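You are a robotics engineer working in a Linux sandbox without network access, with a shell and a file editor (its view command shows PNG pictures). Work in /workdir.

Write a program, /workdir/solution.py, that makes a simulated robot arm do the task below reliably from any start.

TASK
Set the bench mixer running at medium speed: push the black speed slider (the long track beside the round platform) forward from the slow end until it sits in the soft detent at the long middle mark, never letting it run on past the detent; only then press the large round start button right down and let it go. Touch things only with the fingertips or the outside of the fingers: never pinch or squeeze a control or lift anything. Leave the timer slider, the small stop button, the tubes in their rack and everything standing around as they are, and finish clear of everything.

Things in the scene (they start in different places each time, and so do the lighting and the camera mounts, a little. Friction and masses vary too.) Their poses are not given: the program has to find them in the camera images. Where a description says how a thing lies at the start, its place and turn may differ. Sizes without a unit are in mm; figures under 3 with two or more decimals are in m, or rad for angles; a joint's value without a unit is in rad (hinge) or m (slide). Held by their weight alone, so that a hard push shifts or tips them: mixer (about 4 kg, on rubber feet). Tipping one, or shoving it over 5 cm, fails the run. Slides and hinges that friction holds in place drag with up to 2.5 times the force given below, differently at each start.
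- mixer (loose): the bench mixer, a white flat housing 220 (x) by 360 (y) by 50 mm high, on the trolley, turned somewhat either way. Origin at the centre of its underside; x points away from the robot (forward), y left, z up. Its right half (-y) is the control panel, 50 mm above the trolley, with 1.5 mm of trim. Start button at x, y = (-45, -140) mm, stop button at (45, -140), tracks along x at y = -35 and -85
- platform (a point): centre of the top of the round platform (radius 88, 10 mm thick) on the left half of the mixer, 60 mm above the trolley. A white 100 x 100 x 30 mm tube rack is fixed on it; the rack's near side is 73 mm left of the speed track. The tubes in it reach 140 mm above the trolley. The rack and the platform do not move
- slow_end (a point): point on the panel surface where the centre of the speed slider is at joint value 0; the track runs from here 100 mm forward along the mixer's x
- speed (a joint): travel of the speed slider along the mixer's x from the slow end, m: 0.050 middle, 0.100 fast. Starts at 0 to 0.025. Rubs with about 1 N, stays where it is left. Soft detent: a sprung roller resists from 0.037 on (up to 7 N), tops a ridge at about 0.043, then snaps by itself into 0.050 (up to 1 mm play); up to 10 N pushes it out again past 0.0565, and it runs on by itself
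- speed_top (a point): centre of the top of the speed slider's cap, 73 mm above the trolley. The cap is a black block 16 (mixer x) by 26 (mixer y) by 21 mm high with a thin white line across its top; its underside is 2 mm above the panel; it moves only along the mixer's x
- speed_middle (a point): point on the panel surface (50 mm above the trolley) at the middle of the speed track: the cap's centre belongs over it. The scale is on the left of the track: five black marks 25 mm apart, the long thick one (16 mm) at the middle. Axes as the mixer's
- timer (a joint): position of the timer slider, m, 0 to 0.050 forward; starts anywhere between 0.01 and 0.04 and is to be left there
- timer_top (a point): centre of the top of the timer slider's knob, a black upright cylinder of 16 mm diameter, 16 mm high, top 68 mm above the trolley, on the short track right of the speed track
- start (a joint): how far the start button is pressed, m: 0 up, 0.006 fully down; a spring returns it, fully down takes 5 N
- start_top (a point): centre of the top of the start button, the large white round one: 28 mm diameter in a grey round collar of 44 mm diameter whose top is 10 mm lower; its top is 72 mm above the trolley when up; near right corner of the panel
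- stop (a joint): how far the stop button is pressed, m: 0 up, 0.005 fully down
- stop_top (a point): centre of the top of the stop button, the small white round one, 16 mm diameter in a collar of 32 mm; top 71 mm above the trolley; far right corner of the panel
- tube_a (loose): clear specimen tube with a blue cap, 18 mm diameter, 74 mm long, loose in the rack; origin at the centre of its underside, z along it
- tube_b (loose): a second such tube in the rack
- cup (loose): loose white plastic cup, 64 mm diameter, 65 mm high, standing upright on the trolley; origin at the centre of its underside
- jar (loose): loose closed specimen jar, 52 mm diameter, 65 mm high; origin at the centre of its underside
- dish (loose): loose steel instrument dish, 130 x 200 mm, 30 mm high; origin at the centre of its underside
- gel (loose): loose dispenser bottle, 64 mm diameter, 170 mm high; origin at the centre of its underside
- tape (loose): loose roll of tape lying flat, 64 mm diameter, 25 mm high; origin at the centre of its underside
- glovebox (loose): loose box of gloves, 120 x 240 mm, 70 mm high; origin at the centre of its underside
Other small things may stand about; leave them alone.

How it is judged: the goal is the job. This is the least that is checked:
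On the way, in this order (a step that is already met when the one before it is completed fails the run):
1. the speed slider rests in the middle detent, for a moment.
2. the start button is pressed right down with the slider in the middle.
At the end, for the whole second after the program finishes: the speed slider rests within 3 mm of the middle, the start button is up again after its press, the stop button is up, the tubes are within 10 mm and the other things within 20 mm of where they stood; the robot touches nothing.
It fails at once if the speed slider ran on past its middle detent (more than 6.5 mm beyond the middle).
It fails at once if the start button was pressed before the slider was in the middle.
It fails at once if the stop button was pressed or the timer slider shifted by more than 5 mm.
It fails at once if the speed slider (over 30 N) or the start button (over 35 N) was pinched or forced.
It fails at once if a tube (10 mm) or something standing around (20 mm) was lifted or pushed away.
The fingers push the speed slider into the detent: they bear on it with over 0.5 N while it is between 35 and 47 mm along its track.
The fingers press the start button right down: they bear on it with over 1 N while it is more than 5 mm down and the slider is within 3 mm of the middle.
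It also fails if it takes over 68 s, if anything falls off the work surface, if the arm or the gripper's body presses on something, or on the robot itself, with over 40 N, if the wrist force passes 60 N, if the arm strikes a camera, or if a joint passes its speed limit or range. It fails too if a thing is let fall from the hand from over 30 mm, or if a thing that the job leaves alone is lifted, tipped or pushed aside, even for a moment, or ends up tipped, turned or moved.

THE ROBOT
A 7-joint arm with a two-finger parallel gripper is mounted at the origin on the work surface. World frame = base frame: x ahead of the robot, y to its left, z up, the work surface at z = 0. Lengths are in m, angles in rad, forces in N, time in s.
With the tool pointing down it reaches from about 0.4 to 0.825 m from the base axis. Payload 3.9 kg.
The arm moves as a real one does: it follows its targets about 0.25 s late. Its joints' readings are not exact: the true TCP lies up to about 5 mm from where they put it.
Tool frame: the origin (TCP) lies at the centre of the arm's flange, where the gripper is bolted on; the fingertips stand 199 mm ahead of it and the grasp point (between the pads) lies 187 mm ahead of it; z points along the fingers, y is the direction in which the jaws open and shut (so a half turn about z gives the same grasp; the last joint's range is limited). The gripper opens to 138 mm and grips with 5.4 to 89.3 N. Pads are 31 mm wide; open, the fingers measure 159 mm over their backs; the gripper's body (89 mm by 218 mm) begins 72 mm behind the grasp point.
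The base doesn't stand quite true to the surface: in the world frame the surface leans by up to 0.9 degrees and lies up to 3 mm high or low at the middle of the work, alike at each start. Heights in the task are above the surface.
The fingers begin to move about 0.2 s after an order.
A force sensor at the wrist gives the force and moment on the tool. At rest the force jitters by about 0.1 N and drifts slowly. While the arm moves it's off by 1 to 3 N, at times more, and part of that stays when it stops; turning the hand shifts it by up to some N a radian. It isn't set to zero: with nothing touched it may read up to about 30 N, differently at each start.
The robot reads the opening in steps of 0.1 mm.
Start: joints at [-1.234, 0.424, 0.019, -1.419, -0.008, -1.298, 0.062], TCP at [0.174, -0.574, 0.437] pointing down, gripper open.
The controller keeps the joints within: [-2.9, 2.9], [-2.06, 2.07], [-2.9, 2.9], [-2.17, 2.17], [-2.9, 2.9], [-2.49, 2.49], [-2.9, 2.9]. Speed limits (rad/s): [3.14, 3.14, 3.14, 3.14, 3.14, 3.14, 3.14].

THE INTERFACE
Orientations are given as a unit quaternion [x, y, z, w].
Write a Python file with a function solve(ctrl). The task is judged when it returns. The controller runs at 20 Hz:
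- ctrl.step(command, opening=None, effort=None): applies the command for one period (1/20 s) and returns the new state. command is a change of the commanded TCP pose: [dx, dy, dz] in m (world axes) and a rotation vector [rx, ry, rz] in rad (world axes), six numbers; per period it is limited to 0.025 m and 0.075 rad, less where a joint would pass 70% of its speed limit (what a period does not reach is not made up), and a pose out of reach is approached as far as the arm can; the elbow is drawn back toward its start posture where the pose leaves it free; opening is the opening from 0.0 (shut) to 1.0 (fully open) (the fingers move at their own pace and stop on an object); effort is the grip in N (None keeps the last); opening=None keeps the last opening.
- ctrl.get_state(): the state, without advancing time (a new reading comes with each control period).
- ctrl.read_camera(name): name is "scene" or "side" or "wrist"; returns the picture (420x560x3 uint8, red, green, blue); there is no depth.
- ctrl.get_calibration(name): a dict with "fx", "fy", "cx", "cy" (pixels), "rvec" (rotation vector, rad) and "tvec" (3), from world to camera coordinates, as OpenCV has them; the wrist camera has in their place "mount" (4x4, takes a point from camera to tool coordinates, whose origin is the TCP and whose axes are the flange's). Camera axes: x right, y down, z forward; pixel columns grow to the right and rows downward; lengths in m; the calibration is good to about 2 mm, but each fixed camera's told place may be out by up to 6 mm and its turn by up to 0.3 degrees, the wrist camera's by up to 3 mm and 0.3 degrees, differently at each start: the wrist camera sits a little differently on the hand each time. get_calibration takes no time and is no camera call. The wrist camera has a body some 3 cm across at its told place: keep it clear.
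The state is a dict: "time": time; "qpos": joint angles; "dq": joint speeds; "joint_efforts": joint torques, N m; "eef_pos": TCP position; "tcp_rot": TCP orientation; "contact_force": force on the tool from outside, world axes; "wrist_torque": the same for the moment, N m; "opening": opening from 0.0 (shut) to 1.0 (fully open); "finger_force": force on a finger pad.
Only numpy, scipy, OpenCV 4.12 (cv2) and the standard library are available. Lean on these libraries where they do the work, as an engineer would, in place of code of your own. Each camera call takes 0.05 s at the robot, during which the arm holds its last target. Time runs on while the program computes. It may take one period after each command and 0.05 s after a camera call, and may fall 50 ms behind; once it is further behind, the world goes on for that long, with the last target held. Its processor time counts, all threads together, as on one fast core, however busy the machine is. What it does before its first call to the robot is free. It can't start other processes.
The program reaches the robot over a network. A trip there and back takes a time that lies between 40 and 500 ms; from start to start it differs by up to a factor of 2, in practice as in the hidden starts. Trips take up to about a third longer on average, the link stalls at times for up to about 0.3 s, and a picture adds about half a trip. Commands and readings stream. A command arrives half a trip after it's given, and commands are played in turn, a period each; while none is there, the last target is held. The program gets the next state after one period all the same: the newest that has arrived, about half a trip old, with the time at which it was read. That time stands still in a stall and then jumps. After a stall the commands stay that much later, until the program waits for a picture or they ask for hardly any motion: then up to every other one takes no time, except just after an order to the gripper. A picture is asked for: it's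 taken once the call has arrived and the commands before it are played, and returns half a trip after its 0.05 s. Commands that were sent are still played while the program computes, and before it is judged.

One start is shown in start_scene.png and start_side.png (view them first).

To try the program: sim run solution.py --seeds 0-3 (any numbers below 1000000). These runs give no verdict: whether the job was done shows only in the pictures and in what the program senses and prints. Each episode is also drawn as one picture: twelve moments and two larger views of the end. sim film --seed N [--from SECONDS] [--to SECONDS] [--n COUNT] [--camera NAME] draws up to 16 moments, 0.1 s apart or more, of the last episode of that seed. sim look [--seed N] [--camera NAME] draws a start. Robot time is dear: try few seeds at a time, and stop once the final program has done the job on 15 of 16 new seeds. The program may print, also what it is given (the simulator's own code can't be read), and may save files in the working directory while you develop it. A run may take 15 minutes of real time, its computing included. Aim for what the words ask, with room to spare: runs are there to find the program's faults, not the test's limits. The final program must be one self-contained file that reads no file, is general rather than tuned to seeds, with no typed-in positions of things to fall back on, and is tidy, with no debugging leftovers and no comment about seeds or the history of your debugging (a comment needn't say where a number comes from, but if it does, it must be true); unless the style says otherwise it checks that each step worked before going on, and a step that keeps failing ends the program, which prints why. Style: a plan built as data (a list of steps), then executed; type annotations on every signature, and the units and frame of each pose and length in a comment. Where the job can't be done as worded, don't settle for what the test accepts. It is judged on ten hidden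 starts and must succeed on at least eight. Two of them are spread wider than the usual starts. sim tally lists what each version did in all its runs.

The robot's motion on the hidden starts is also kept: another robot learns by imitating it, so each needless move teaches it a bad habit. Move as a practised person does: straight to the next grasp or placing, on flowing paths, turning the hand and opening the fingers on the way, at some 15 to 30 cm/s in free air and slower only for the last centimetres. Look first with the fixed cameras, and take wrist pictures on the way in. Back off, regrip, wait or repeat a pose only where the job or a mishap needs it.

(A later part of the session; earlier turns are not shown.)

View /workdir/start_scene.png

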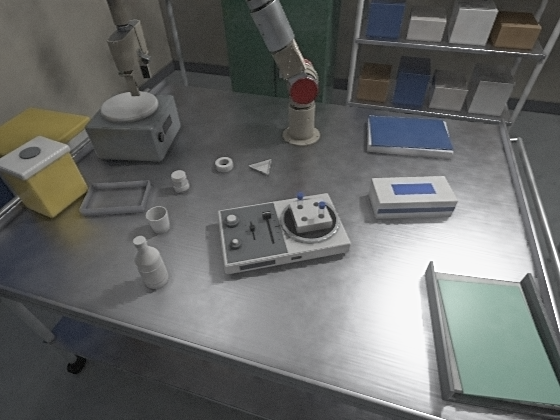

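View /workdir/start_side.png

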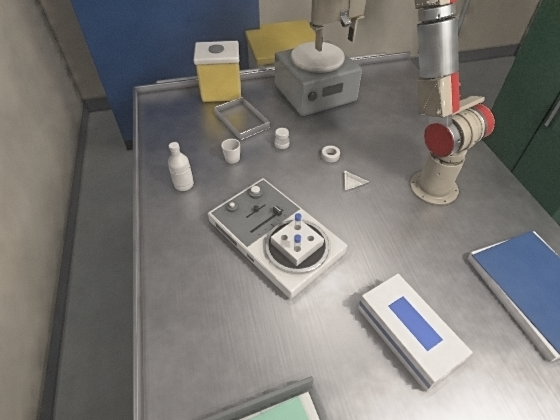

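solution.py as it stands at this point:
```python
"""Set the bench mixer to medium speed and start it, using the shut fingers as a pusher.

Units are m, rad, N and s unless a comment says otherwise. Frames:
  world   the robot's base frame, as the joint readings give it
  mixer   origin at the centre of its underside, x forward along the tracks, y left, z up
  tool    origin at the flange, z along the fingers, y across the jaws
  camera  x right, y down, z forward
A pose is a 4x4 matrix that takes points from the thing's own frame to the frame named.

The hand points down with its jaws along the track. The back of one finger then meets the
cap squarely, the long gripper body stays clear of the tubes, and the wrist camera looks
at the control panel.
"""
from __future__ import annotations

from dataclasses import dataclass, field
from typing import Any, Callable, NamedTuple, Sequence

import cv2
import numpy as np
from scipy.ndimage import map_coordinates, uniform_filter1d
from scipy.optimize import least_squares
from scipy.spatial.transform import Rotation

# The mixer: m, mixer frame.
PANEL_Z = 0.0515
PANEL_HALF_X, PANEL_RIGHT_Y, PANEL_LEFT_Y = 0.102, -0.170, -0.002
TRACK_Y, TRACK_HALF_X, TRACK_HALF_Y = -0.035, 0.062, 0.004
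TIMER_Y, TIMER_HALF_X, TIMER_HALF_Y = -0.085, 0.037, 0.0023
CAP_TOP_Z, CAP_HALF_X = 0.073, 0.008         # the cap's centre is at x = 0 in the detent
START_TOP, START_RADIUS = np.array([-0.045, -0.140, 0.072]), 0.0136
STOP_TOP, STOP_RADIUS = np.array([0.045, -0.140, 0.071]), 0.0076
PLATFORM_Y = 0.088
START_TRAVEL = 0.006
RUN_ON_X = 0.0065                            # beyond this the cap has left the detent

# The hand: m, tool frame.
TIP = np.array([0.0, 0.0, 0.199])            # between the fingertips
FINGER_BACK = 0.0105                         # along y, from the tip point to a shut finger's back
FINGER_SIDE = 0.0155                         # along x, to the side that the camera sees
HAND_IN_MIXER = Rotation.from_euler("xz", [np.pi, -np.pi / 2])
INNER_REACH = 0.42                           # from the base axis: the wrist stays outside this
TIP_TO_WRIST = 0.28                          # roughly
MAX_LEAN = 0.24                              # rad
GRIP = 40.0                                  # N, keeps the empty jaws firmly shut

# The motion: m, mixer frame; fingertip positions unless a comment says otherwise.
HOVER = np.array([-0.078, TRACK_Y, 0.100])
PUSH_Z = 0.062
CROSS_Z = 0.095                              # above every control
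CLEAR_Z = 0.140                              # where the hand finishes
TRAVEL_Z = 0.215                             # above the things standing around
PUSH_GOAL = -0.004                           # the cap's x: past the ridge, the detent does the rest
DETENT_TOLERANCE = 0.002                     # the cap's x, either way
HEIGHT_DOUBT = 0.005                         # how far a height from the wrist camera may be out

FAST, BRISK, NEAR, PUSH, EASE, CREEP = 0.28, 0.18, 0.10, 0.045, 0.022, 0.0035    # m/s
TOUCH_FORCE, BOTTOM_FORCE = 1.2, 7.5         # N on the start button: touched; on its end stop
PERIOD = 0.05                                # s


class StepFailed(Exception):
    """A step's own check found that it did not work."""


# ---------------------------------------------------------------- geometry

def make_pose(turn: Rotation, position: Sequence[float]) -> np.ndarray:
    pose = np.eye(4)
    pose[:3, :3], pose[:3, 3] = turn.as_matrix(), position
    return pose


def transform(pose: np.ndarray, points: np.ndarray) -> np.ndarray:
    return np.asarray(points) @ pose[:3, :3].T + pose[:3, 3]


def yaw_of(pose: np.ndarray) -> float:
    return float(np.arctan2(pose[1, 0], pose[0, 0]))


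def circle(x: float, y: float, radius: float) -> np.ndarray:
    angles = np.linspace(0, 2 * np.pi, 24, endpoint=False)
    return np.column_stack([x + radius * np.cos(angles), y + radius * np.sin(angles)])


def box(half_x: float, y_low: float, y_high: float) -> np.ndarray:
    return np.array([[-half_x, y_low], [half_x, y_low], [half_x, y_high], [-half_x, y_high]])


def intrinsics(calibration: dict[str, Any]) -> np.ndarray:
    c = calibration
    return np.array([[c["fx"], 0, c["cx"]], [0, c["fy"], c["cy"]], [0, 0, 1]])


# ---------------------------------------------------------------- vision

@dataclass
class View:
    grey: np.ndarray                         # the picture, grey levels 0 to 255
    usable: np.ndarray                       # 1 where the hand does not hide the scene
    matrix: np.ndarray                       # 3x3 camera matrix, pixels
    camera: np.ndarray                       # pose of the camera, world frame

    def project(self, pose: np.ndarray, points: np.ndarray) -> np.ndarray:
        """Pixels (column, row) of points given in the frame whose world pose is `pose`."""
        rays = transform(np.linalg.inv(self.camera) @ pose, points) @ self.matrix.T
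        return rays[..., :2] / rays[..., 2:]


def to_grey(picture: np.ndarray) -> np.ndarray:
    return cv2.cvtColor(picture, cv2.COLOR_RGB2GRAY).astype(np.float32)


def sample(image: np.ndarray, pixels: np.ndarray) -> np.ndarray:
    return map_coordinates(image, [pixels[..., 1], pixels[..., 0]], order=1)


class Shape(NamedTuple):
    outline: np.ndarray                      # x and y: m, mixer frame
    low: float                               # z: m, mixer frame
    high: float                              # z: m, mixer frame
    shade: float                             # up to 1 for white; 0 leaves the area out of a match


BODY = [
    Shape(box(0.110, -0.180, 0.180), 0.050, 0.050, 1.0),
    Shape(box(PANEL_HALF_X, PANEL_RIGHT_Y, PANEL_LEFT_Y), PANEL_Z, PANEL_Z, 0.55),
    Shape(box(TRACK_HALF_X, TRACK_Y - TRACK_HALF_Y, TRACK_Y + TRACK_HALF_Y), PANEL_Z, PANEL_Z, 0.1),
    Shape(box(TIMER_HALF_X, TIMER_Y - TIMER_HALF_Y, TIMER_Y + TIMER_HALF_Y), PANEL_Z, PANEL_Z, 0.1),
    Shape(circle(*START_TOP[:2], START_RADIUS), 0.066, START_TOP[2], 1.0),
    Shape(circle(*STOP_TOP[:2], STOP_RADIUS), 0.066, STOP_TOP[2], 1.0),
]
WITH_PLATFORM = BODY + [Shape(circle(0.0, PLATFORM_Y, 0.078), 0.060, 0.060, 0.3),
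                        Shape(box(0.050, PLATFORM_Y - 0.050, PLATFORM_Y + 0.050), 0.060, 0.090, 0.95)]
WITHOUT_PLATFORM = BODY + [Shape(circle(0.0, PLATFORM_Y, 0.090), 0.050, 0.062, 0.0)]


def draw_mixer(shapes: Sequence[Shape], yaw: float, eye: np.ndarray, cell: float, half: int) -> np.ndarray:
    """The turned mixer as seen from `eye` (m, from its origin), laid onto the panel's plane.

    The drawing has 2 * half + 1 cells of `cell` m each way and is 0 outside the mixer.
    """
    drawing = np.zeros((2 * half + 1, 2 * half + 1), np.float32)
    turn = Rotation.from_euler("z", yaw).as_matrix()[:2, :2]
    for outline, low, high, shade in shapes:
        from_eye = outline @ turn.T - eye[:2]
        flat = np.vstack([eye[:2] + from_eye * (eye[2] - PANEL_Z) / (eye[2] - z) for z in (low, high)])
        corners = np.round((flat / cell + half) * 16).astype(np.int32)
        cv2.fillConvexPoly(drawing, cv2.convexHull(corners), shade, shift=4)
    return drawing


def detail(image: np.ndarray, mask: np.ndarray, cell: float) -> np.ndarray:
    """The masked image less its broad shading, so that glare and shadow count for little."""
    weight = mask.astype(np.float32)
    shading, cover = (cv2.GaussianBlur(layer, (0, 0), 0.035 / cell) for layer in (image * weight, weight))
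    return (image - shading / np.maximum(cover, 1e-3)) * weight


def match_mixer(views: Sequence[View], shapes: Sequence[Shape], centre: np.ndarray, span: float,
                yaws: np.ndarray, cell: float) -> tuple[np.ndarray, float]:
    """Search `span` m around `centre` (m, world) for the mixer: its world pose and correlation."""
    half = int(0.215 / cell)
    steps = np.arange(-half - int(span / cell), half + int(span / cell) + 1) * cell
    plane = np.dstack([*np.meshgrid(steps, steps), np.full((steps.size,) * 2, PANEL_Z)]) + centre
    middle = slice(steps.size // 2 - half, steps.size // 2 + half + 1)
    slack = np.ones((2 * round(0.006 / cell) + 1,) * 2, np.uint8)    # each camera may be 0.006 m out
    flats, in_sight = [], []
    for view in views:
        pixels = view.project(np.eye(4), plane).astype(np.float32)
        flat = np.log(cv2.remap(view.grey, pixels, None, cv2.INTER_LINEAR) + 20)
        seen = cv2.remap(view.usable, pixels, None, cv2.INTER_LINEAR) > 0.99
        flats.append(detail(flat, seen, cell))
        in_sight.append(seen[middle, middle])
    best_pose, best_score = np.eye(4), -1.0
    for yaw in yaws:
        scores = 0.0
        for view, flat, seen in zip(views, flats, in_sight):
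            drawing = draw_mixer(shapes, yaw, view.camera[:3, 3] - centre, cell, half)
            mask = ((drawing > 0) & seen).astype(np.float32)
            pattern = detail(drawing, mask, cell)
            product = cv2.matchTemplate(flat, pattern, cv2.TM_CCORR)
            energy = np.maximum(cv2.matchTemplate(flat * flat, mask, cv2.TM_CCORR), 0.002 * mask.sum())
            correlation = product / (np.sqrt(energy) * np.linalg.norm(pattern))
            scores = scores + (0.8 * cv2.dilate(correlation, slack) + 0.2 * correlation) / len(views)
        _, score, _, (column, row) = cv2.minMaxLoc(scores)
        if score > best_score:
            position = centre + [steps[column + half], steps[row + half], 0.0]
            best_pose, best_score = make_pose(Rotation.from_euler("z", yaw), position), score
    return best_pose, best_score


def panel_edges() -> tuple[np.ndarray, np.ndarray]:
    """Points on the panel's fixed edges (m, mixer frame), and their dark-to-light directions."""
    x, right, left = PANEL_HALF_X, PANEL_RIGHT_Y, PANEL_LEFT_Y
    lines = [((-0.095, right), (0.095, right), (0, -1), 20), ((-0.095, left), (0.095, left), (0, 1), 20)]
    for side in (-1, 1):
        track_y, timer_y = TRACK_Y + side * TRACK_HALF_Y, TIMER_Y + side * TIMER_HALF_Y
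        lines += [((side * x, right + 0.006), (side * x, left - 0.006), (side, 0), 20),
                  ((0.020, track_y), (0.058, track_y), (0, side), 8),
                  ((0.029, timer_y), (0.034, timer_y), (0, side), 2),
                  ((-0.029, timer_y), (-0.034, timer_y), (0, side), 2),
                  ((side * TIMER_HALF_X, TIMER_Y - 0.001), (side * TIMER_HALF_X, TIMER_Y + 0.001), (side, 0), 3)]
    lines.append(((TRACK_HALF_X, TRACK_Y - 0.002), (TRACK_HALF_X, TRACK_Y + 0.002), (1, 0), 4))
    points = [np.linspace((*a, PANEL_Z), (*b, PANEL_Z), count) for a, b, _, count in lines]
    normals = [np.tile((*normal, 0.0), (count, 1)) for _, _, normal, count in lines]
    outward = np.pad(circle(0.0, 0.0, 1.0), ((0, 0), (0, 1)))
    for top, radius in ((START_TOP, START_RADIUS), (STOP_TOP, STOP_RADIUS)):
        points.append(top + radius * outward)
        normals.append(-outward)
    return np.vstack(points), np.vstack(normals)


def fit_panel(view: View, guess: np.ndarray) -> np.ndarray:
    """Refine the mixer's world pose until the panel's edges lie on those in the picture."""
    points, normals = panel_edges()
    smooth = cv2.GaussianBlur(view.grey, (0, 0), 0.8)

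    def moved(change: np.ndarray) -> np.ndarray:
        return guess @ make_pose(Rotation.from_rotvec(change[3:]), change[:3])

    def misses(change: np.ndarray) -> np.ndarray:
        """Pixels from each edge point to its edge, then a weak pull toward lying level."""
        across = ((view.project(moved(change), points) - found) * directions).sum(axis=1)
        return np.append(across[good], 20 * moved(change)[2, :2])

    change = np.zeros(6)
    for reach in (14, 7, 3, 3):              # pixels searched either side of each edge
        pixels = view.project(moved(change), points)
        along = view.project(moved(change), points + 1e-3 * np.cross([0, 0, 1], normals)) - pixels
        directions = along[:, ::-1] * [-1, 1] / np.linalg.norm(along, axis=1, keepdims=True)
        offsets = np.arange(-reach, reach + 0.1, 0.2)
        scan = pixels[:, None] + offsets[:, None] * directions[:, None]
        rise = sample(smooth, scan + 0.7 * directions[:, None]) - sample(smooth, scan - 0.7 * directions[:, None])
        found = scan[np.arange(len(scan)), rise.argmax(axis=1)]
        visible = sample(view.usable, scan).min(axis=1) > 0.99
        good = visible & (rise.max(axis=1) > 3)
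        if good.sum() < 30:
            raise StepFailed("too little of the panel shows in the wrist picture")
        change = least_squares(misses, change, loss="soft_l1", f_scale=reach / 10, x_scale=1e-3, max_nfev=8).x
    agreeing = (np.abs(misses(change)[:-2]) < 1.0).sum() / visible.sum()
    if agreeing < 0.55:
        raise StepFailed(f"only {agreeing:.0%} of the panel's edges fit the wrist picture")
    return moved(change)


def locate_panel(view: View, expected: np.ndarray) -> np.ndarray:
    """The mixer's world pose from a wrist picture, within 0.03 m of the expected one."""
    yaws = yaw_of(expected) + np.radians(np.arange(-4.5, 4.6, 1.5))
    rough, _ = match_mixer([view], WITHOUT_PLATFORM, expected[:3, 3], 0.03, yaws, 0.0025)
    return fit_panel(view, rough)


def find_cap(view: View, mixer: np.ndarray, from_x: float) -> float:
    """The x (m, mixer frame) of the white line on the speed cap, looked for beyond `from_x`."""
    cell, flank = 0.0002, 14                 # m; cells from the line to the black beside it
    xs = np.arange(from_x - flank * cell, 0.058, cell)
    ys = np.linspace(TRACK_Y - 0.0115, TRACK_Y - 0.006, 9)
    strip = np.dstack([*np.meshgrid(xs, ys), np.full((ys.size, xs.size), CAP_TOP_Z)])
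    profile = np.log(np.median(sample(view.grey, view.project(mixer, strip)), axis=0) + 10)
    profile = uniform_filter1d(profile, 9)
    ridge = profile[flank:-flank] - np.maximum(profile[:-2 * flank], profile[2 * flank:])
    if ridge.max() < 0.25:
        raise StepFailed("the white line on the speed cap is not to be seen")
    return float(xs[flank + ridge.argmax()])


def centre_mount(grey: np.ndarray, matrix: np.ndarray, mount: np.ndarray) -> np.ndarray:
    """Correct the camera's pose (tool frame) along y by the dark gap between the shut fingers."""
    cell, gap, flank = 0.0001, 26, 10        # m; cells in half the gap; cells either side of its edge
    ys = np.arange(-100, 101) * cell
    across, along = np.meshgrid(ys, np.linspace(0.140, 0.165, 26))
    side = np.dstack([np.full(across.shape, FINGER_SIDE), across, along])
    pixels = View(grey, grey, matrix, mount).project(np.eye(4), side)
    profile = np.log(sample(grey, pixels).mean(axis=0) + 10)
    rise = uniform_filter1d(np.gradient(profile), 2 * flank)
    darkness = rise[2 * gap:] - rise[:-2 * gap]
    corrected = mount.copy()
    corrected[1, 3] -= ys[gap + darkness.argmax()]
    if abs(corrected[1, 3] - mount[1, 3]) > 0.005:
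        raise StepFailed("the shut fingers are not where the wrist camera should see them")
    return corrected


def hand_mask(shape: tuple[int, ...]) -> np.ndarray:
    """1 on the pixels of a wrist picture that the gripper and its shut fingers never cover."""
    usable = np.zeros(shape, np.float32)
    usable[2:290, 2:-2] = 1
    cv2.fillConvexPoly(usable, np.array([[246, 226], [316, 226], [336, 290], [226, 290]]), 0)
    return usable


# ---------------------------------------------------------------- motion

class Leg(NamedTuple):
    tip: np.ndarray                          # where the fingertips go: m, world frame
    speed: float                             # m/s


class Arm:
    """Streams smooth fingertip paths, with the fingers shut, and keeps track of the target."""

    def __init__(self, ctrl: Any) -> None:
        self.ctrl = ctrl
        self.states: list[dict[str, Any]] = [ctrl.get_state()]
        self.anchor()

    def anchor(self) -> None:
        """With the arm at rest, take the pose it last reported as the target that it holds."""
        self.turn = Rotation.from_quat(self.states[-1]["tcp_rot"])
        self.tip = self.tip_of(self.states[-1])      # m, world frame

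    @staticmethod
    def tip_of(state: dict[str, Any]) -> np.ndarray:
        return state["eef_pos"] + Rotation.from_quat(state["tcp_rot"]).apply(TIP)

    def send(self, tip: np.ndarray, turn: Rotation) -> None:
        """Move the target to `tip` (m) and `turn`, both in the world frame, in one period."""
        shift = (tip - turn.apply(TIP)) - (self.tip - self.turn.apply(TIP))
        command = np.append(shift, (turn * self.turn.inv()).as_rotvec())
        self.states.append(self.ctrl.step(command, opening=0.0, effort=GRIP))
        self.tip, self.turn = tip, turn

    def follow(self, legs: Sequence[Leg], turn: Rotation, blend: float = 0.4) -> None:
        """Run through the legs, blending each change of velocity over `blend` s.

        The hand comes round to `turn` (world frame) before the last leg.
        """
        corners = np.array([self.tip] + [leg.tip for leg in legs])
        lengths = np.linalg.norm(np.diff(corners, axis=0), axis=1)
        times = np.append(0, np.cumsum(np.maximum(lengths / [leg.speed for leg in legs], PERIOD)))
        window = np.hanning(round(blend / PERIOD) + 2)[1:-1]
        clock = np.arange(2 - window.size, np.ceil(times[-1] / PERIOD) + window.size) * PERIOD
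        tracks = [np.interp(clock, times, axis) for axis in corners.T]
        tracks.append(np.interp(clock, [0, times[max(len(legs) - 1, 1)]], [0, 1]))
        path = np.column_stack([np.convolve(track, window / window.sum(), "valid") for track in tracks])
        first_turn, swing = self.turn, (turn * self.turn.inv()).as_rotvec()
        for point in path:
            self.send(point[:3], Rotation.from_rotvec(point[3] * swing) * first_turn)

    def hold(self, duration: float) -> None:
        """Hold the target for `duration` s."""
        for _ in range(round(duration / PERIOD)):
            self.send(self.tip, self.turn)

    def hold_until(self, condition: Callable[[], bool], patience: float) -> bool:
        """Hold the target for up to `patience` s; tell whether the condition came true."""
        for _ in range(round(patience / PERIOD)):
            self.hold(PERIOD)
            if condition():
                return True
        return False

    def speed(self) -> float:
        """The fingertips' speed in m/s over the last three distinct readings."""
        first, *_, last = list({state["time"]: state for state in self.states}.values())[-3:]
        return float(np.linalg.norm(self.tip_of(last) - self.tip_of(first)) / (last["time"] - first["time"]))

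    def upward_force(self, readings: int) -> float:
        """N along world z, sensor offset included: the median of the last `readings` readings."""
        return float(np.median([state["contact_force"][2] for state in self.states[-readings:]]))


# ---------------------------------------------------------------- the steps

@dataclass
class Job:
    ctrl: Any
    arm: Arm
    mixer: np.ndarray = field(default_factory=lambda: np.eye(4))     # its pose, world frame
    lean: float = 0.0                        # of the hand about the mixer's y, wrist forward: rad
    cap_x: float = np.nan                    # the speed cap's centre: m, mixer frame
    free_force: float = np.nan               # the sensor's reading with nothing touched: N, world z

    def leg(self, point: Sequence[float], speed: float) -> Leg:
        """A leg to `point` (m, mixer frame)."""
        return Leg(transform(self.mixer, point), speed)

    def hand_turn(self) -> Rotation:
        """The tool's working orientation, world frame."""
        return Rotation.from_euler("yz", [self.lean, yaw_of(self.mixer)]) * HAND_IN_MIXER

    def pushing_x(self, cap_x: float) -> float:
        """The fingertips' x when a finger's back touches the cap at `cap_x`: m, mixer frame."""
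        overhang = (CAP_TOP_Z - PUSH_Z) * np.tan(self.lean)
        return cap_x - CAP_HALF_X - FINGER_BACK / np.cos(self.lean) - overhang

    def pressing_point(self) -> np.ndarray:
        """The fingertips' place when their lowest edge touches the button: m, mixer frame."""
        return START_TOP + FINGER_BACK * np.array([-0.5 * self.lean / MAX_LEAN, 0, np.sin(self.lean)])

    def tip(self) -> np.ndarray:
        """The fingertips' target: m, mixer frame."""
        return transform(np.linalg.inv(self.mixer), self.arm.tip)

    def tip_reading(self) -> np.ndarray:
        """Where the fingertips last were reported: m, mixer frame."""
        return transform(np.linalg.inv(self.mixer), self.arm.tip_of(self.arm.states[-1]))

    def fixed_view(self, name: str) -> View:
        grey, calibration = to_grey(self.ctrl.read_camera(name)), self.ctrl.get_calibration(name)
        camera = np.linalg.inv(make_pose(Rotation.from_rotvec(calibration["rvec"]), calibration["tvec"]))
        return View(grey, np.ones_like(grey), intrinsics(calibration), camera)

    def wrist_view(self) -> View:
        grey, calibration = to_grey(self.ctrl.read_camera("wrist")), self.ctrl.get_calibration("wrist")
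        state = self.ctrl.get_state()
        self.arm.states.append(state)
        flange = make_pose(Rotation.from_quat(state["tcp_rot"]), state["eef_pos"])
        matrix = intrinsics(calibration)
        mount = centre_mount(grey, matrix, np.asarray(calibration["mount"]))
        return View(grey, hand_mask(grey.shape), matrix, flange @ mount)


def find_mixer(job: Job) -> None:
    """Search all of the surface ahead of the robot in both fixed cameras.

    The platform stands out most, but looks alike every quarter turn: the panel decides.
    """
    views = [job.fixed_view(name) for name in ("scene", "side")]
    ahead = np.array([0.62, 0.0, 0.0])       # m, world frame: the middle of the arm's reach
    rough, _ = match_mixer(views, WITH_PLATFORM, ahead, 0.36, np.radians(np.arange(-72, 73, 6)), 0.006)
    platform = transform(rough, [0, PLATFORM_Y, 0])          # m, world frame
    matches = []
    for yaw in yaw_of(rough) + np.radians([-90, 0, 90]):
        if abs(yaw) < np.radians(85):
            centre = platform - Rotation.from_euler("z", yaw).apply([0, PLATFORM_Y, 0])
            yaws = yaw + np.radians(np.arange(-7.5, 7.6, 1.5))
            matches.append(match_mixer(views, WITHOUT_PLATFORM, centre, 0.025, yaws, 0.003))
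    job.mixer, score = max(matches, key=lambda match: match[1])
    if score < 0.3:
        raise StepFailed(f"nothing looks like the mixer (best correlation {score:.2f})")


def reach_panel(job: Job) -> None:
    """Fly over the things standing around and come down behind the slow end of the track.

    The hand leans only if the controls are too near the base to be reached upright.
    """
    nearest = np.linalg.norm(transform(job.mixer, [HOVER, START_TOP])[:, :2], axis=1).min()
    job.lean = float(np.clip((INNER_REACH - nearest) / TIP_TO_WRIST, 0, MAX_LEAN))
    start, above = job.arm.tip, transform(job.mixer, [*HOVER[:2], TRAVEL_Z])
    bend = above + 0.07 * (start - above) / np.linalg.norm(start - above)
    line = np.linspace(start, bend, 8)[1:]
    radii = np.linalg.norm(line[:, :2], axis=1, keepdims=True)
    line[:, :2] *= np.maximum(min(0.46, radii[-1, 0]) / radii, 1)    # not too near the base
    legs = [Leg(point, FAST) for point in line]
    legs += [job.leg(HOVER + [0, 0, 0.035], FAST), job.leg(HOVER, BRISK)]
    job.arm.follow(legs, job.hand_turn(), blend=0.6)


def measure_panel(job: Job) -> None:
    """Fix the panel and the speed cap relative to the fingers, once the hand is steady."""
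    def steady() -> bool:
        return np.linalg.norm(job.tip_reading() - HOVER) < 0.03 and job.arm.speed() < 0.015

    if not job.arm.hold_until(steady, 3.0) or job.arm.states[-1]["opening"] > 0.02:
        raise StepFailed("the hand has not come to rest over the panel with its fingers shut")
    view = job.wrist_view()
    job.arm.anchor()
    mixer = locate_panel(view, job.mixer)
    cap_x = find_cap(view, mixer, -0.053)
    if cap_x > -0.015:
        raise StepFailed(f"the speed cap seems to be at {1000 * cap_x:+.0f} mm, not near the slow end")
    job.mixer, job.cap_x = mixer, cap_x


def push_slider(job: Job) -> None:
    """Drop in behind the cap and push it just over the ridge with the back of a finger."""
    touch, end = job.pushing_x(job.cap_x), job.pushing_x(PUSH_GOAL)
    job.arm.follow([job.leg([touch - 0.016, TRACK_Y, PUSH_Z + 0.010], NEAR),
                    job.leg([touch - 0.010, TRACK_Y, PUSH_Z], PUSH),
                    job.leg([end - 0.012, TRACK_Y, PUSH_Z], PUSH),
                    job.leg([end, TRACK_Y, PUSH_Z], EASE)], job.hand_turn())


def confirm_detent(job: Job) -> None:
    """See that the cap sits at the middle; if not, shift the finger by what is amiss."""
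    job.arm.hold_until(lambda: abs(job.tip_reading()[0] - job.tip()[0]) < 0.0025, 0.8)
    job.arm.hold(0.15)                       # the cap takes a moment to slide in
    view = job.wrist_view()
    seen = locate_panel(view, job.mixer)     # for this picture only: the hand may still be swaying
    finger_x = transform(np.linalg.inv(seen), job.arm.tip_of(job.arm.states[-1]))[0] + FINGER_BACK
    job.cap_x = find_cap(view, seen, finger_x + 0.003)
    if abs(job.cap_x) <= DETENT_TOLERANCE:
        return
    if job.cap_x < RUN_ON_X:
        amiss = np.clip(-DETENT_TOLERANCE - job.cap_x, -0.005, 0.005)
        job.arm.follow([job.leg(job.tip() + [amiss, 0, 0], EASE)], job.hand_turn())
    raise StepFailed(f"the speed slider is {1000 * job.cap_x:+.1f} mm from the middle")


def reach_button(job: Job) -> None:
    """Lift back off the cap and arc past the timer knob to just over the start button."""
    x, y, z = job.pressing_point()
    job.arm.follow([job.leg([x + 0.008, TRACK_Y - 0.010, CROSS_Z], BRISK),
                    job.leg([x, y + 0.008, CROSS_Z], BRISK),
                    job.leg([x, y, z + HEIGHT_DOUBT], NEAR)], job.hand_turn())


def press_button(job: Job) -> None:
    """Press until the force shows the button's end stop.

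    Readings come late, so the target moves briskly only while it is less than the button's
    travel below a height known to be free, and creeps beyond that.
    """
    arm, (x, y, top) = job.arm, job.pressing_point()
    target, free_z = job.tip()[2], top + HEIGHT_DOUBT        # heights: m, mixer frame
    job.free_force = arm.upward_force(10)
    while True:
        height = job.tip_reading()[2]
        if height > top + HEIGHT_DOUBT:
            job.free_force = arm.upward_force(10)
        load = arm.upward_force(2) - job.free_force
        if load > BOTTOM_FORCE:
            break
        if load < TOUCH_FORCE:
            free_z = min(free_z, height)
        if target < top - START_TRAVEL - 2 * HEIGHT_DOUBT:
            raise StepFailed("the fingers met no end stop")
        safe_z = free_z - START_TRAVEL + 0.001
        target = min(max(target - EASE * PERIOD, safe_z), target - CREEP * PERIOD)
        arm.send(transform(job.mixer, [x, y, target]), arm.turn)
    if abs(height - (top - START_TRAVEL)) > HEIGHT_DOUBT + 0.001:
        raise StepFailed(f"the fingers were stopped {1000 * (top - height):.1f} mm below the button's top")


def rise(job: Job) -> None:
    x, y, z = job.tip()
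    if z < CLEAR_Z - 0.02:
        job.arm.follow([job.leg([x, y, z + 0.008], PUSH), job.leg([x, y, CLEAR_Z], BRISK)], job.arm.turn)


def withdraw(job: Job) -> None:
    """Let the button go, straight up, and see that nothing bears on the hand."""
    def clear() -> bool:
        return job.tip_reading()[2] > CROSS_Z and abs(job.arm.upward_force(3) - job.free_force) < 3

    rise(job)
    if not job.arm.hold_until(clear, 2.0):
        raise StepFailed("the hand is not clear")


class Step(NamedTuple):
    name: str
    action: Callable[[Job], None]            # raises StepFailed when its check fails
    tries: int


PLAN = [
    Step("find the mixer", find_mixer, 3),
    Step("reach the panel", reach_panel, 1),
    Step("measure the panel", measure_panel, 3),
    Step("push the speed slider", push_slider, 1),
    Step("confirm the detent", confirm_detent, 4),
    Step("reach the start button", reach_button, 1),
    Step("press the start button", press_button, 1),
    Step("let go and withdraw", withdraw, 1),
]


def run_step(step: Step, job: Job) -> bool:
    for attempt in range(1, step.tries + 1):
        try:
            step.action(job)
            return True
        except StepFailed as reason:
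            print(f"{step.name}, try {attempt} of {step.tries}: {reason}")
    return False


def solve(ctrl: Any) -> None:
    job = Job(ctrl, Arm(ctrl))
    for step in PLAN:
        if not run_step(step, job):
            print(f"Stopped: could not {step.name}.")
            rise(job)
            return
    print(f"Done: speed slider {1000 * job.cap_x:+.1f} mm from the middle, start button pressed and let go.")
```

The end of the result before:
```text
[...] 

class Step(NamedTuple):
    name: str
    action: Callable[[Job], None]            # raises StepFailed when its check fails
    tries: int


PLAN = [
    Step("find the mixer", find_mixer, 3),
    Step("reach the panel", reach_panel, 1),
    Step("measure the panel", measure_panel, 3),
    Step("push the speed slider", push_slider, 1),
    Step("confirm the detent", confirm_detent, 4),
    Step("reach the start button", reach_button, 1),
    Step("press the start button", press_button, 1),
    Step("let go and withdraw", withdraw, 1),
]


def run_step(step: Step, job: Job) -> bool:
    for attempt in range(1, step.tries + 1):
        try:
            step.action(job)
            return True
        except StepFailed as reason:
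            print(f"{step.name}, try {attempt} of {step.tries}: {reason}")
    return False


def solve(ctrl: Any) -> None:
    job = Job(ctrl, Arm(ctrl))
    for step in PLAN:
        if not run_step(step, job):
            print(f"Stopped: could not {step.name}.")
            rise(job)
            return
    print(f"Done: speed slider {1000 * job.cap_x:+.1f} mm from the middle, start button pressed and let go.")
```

```bash
cd /workdir; python3 - <<'E'
s=open('solution.py').read()
def rep(a,b):
    global s
    assert s.count(a)==1,a
    s=s.replace(a,b)
rep('''        rise = sample(smooth, scan + 0.7 * directions[:, None]) - sample(smooth, scan - 0.7 * directions[:, None])
''','''        aside = 0.7 * directions[:, None]
        contrast = sample(smooth, scan + aside) - sample(smooth, scan - aside)
''')
rep("rise.argmax(axis=1)","contrast.argmax(axis=1)"); rep("rise.max(axis=1)","contrast.max(axis=1)")
rep("    rise = uniform_filter1d","    slope = uniform_filter1d"); rep("rise[2 * gap:] - rise[:-2 * gap]","slope[2 * gap:] - slope[:-2 * gap]")
rep('''position: Sequence[float]) -> np.ndarray:
''','''position: Sequence[float]) -> np.ndarray:
    """The pose with this orientation and position (m), in the frame they are given in."""
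''')
rep('''def transform(pose: np.ndarray, points: np.ndarray) -> np.ndarray:
''','''def transform(pose: np.ndarray, points: np.ndarray) -> np.ndarray:
    """Points (m) taken from a thing's own frame to the frame of its pose."""
''')
rep('''radius: float) -> np.ndarray:
''','''radius: float) -> np.ndarray:
    """A round outline: m, mixer frame."""
''')
rep('''y_high: float) -> np.ndarray:
''','''y_high: float) -> np.ndarray:
    """A rectangular outline centred on x = 0: m, mixer frame."""
''')
rep('''    def tip_of(state: dict[str, Any]) -> np.ndarray:
''','''    def tip_of(state: dict[str, Any]) -> np.ndarray:
        """The fingertips' position in a reading: m, world frame."""
''')
rep('''def rise(job: Job) -> None:
''','''def rise(job: Job) -> None:
    """Go straight up to the finishing height, unless already about there."""
''')
rep("(m, from its origin)","(m from its origin, world axes)")
rep("seen from `eye` (m from its origin, world axes), laid onto the panel's plane.","seen from `eye` (m from its origin, world axes), on the panel's plane.")
rep("np.pi, -np.pi / 2])\n","np.pi, -np.pi / 2])     # tool's orientation, mixer frame\n")
rep("# from the base axis: the wrist stays outside this","# from the base axis: nearer than this, the hand leans")
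rep("0.28                          # roughly","0.28                          # along z, roughly")
open('solution.py','w').write(s)
E
sim run solution.py --seeds 5000-5007; sim run solution.py --seeds 5008-5015; sim tally
```

```text
seed 5000: ran (14.24 s, 0.12 s of it while the program computed)
  peaks (forces smoothed over 0.04 s; joint_speed as a share of its limit): {'wrist_N': 13.46, 'joint_speed': 0.23}
  printed:
    Done: speed slider -0.7 mm from the middle, start button pressed and let go.
seed 5001: ran (14.77 s, 0.23 s of it while the program computed)
  peaks (forces smoothed over 0.04 s; joint_speed as a share of its limit): {'wrist_N': 14.59, 'joint_speed': 0.3}
  printed:
    Done: speed slider +0.0 mm from the middle, start button pressed and let go.
seed 5002: ran (14.78 s, 0.13 s of it while the program computed)
  peaks (forces smoothed over 0.04 s; joint_speed as a share of its limit): {'wrist_N': 14.76, 'joint_speed': 0.24}
  printed:
    Done: speed slider -0.7 mm from the middle, start button pressed and let go.
seed 5003: ran (13.32 s, 0.16 s of it while the program computed)
  peaks (forces smoothed over 0.04 s; joint_speed as a share of its limit): {'wrist_N': 12.69, 'joint_speed': 0.25}
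  printed:
    Done: speed slider -0.0 mm from the middle, start button pressed and let go.
seed 5004: ran (14.62 s, 0.34 s of it while the program computed)
  peaks (forces smoothed over 0.04 s; joint_speed as a share of its limit): {'wrist_N': 13.69, 'joint_speed': 0.21}
  printed:
    Done: speed slider -0.2 mm from the middle, start button pressed and let go.
seed 5005: ran (13.67 s, 0.2 s of it while the program computed)
  peaks (forces smoothed over 0.04 s; joint_speed as a share of its limit): {'wrist_N': 11.92, 'joint_speed': 0.26}
  printed:
    Done: speed slider +0.6 mm from the middle, start button pressed and let go.
seed 5006: ran (13.42 s, 0.23 s of it while the program computed)
  peaks (forces smoothed over 0.04 s; joint_speed as a share of its limit): {'wrist_N': 15.01, 'joint_speed': 0.26}
  printed:
    Done: speed slider +0.5 mm from the middle, start button pressed and let go.
seed 5007: ran (13.7 s, 0.31 s of it while the program computed)
  peaks (forces smoothed over 0.04 s; joint_speed as a share of its limit): {'wrist_N': 13.7, 'joint_speed': 0.25}
  printed:
    Done: speed slider +0.8 mm from the middle, start button pressed and let go.
seed 5000 drawn, picture: /workdir/pics/film_28_5000.png
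seed 5001 drawn, picture: /workdir/pics/film_28_5001.png
seed 5002 drawn, picture: /workdir/pics/film_28_5002.png
seed 5003 drawn, picture: /workdir/pics/film_28_5003.png
seed 5004 drawn, picture: /workdir/pics/film_28_5004.png
seed 5005 drawn, picture: /workdir/pics/film_28_5005.png
seed 5006 drawn, picture: /workdir/pics/film_28_5006.png
seed 5007 drawn, picture: /workdir/pics/film_28_5007.png
8 run
seed 5008: ran (15.17 s, 0.08 s of it while the program computed)
  peaks (forces smoothed over 0.04 s; joint_speed as a share of its limit): {'wrist_N': 13.45, 'joint_speed': 0.24}
  printed:
    Done: speed slider -0.6 mm from the middle, start button pressed and let go.
seed 5009: ran (15.4 s, 0.16 s of it while the program computed)
  peaks (forces smoothed over 0.04 s; joint_speed as a share of its limit): {'wrist_N': 14.57, 'joint_speed': 0.21}
  printed:
    Done: speed slider -0.4 mm from the middle, start button pressed and let go.
seed 5010: ran (14.0 s, 0.17 s of it while the program computed)
  peaks (forces smoothed over 0.04 s; joint_speed as a share of its limit): {'wrist_N': 15.12, 'joint_speed': 0.29}
  printed:
    Done: speed slider -0.1 mm from the middle, start button pressed and let go.
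seed 5011: ran (14.23 s, 0.17 s of it while the program computed)
  peaks (forces smoothed over 0.04 s; joint_speed as a share of its limit): {'wrist_N': 13.68, 'joint_speed': 0.24}
  printed:
    Done: speed slider +0.1 mm from the middle, start button pressed and let go.
seed 5012: ran (13.41 s, 0.33 s of it while the program computed)
  peaks (forces smoothed over 0.04 s; joint_speed as a share of its limit): {'wrist_N': 13.64, 'joint_speed': 0.22}
  printed:
    Done: speed slider -0.2 mm from the middle, start button pressed and let go.
seed 5013: ran (14.61 s, 0.36 s of it while the program computed)
  peaks (forces smoothed over 0.04 s; joint_speed as a share of its limit): {'wrist_N': 16.18, 'joint_speed': 0.28}
  printed:
    Done: speed slider -0.7 mm from the middle, start button pressed and let go.
seed 5014: ran (14.45 s, 0.26 s of it while the program computed)
  peaks (forces smoothed over 0.04 s; joint_speed as a share of its limit): {'wrist_N': 12.3, 'joint_speed': 0.19}
  printed:
    Done: speed slider +1.1 mm from the middle, start button pressed and let go.
seed 5015: ran (13.92 s, 0.24 s of it while the program computed)
  peaks (forces smoothed over 0.04 s; joint_speed as a share of its limit): {'wrist_N': 12.95, 'joint_speed': 0.26}
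  printed:
    Done: speed slider -0.4 mm from the middle, start button pressed and let go.
seed 5008 drawn, picture: /workdir/pics/film_36_5008.png
seed 5009 drawn, picture: /workdir/pics/film_36_5009.png
seed 5010 drawn, picture: /workdir/pics/film_36_5010.png
seed 5011 drawn, picture: /workdir/pics/film_36_5011.png
seed 5012 drawn, picture: /workdir/pics/film_36_5012.png
seed 5013 drawn, picture: /workdir/pics/film_36_5013.png
seed 5014 drawn, picture: /workdir/pics/film_36_5014.png
seed 5015 drawn, picture: /workdir/pics/film_36_5015.png
8 run
version 1, probe.py: 2 runs, on seeds 0-1; peak wrist force 1 N, highest fall 0 mm, largest shift of a thing to be left alone 1 mm
version 2, probe2.py: 1 runs, on seeds 4; peak wrist force 3 N, highest fall 0 mm, largest shift of a thing to be left alone 1 mm
version 3, dev.py: 1 runs, on seeds 5; peak wrist force 29 N, highest fall 0 mm, largest shift of a thing to be left alone 1 mm
version 4, dev.py: 4 runs, on seeds 6-9; peak wrist force 13 N, highest fall 0 mm, largest shift of a thing to be left alone 2 mm
version 5, dev.py: 6 runs, on seeds 101,109,123,129,131,138; peak wrist force 15 N, highest fall 0 mm, largest shift of a thing to be left alone 2 mm
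version 6, dev.py: 1 runs, on seeds 118; peak wrist force 17 N, highest fall 0 mm, largest shift of a thing to be left alone 3 mm
version 7, dev.py: 4 runs, on seeds 230,303,326,387; peak wrist force 17 N, highest fall 0 mm, largest shift of a thing to be left alone 2 mm
version 8, dev2.py: 1 runs, on seeds 294; peak wrist force 16 N, highest fall 0 mm, largest shift of a thing to be left alone 2 mm
version 9, solution.py as it stands: 16 runs, on seeds 5000-5015; peak wrist force 16 N, highest fall 0 mm, largest shift of a thing to be left alone 2 mm
```

```bash
cd /workdir; python3 -c "
import cv2,glob,numpy as np
im=[cv2.imread(f) for f in sorted(glob.glob('pics/film_*_50[01]?.png'))]
c=[cv2.resize(i[675+130:675+400,600+130:600+430],None,fx=1.55,fy=1.55,interpolation=cv2.INTER_CUBIC) for i in im]
cv2.imwrite('m.png',np.vstack([np.hstack(c[i:i+4]) for i in range(0,16,4)]))"; f=$(sim film --seed 5014 --from 5.5 --to 13 --n 16 --camera wrist | awk '{print $NF}'); cp $f z.png
```

View /workdir/m.png

View /workdir/z.png

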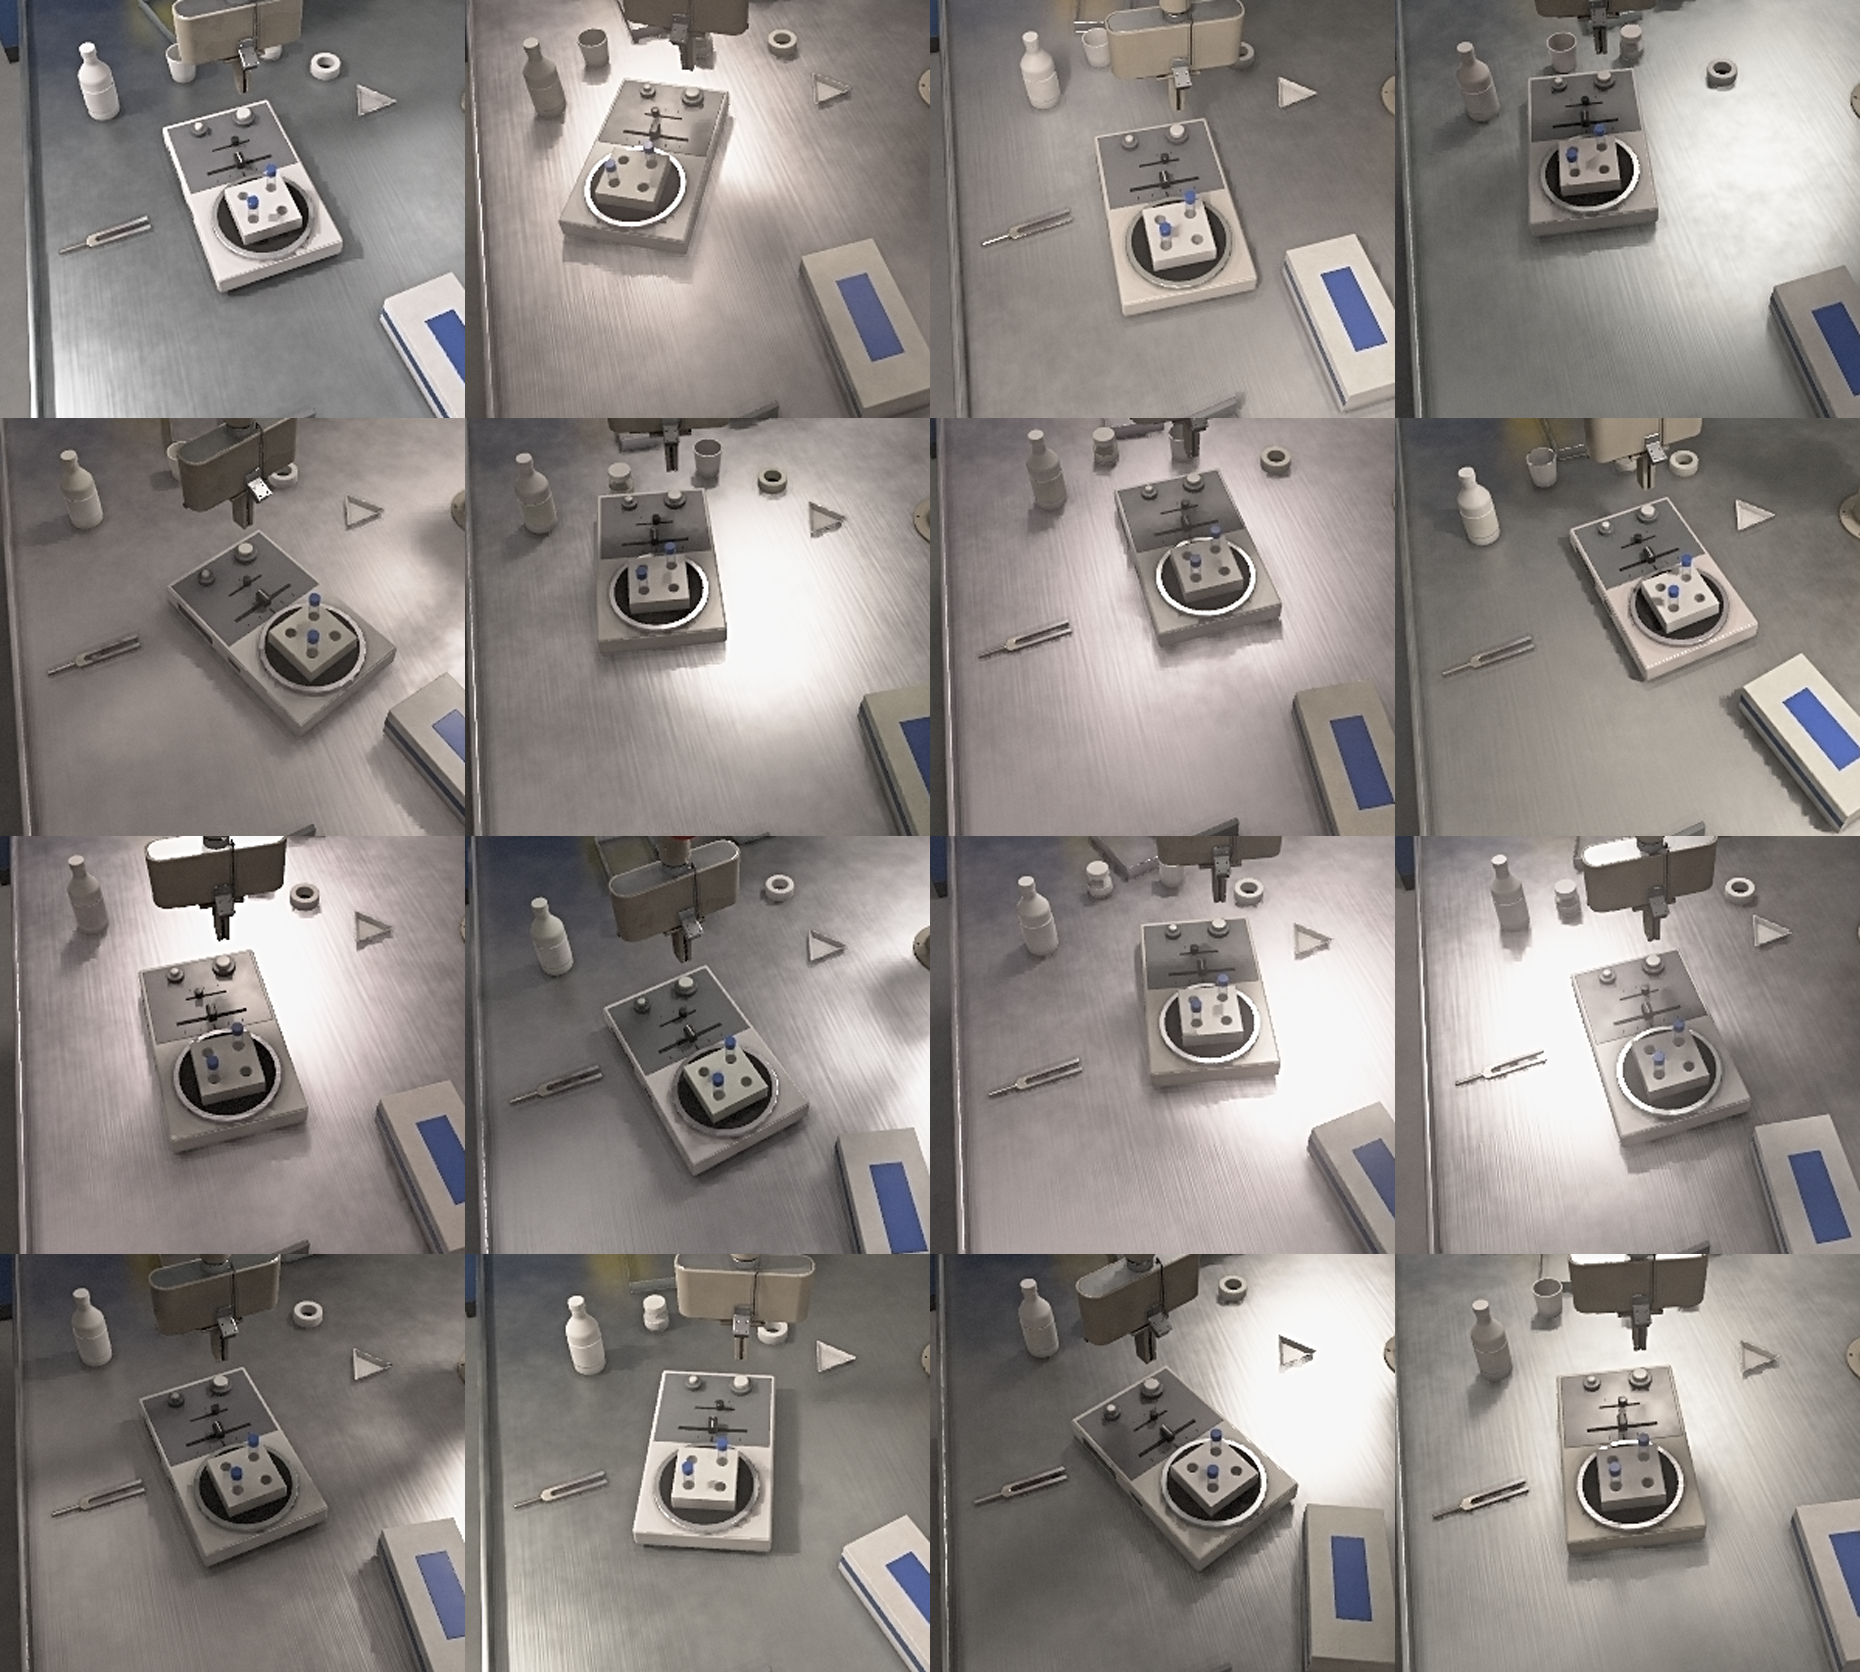

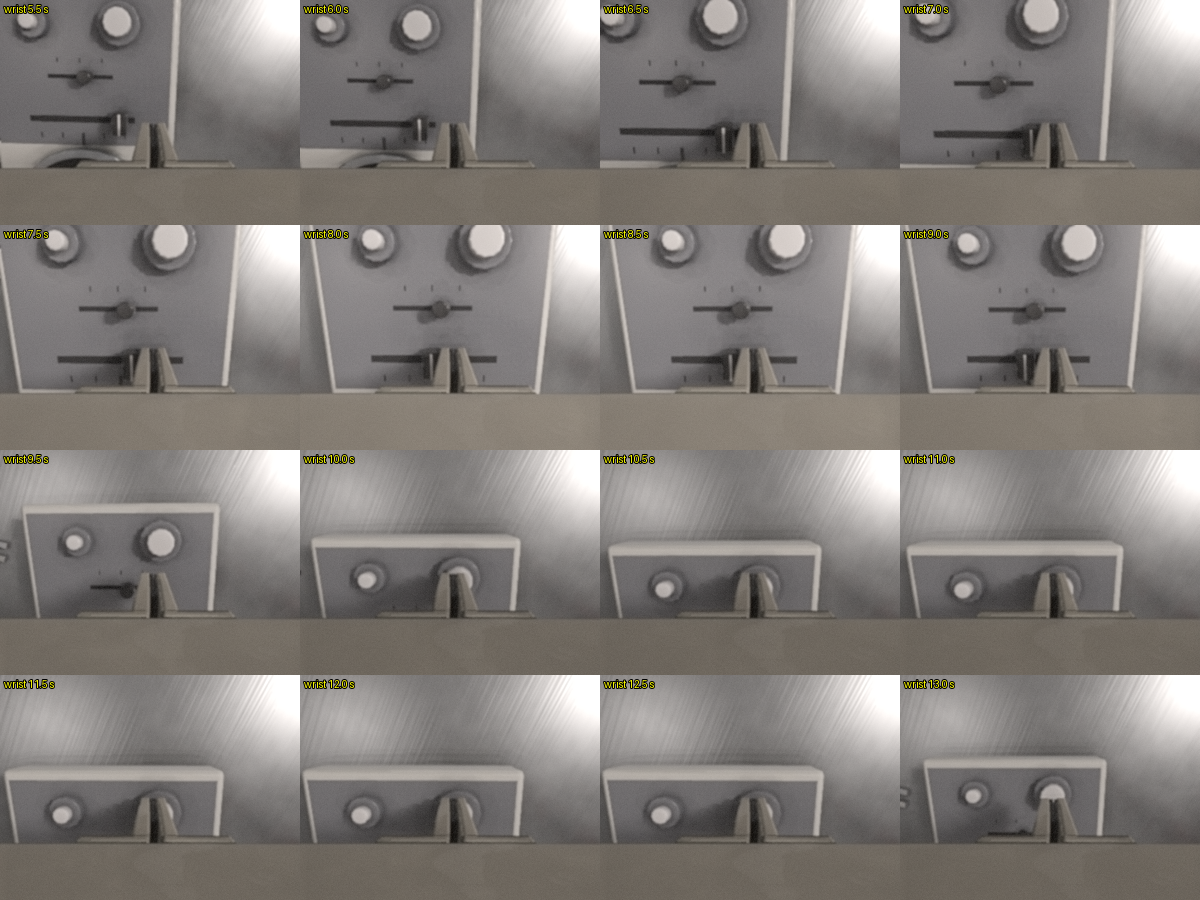

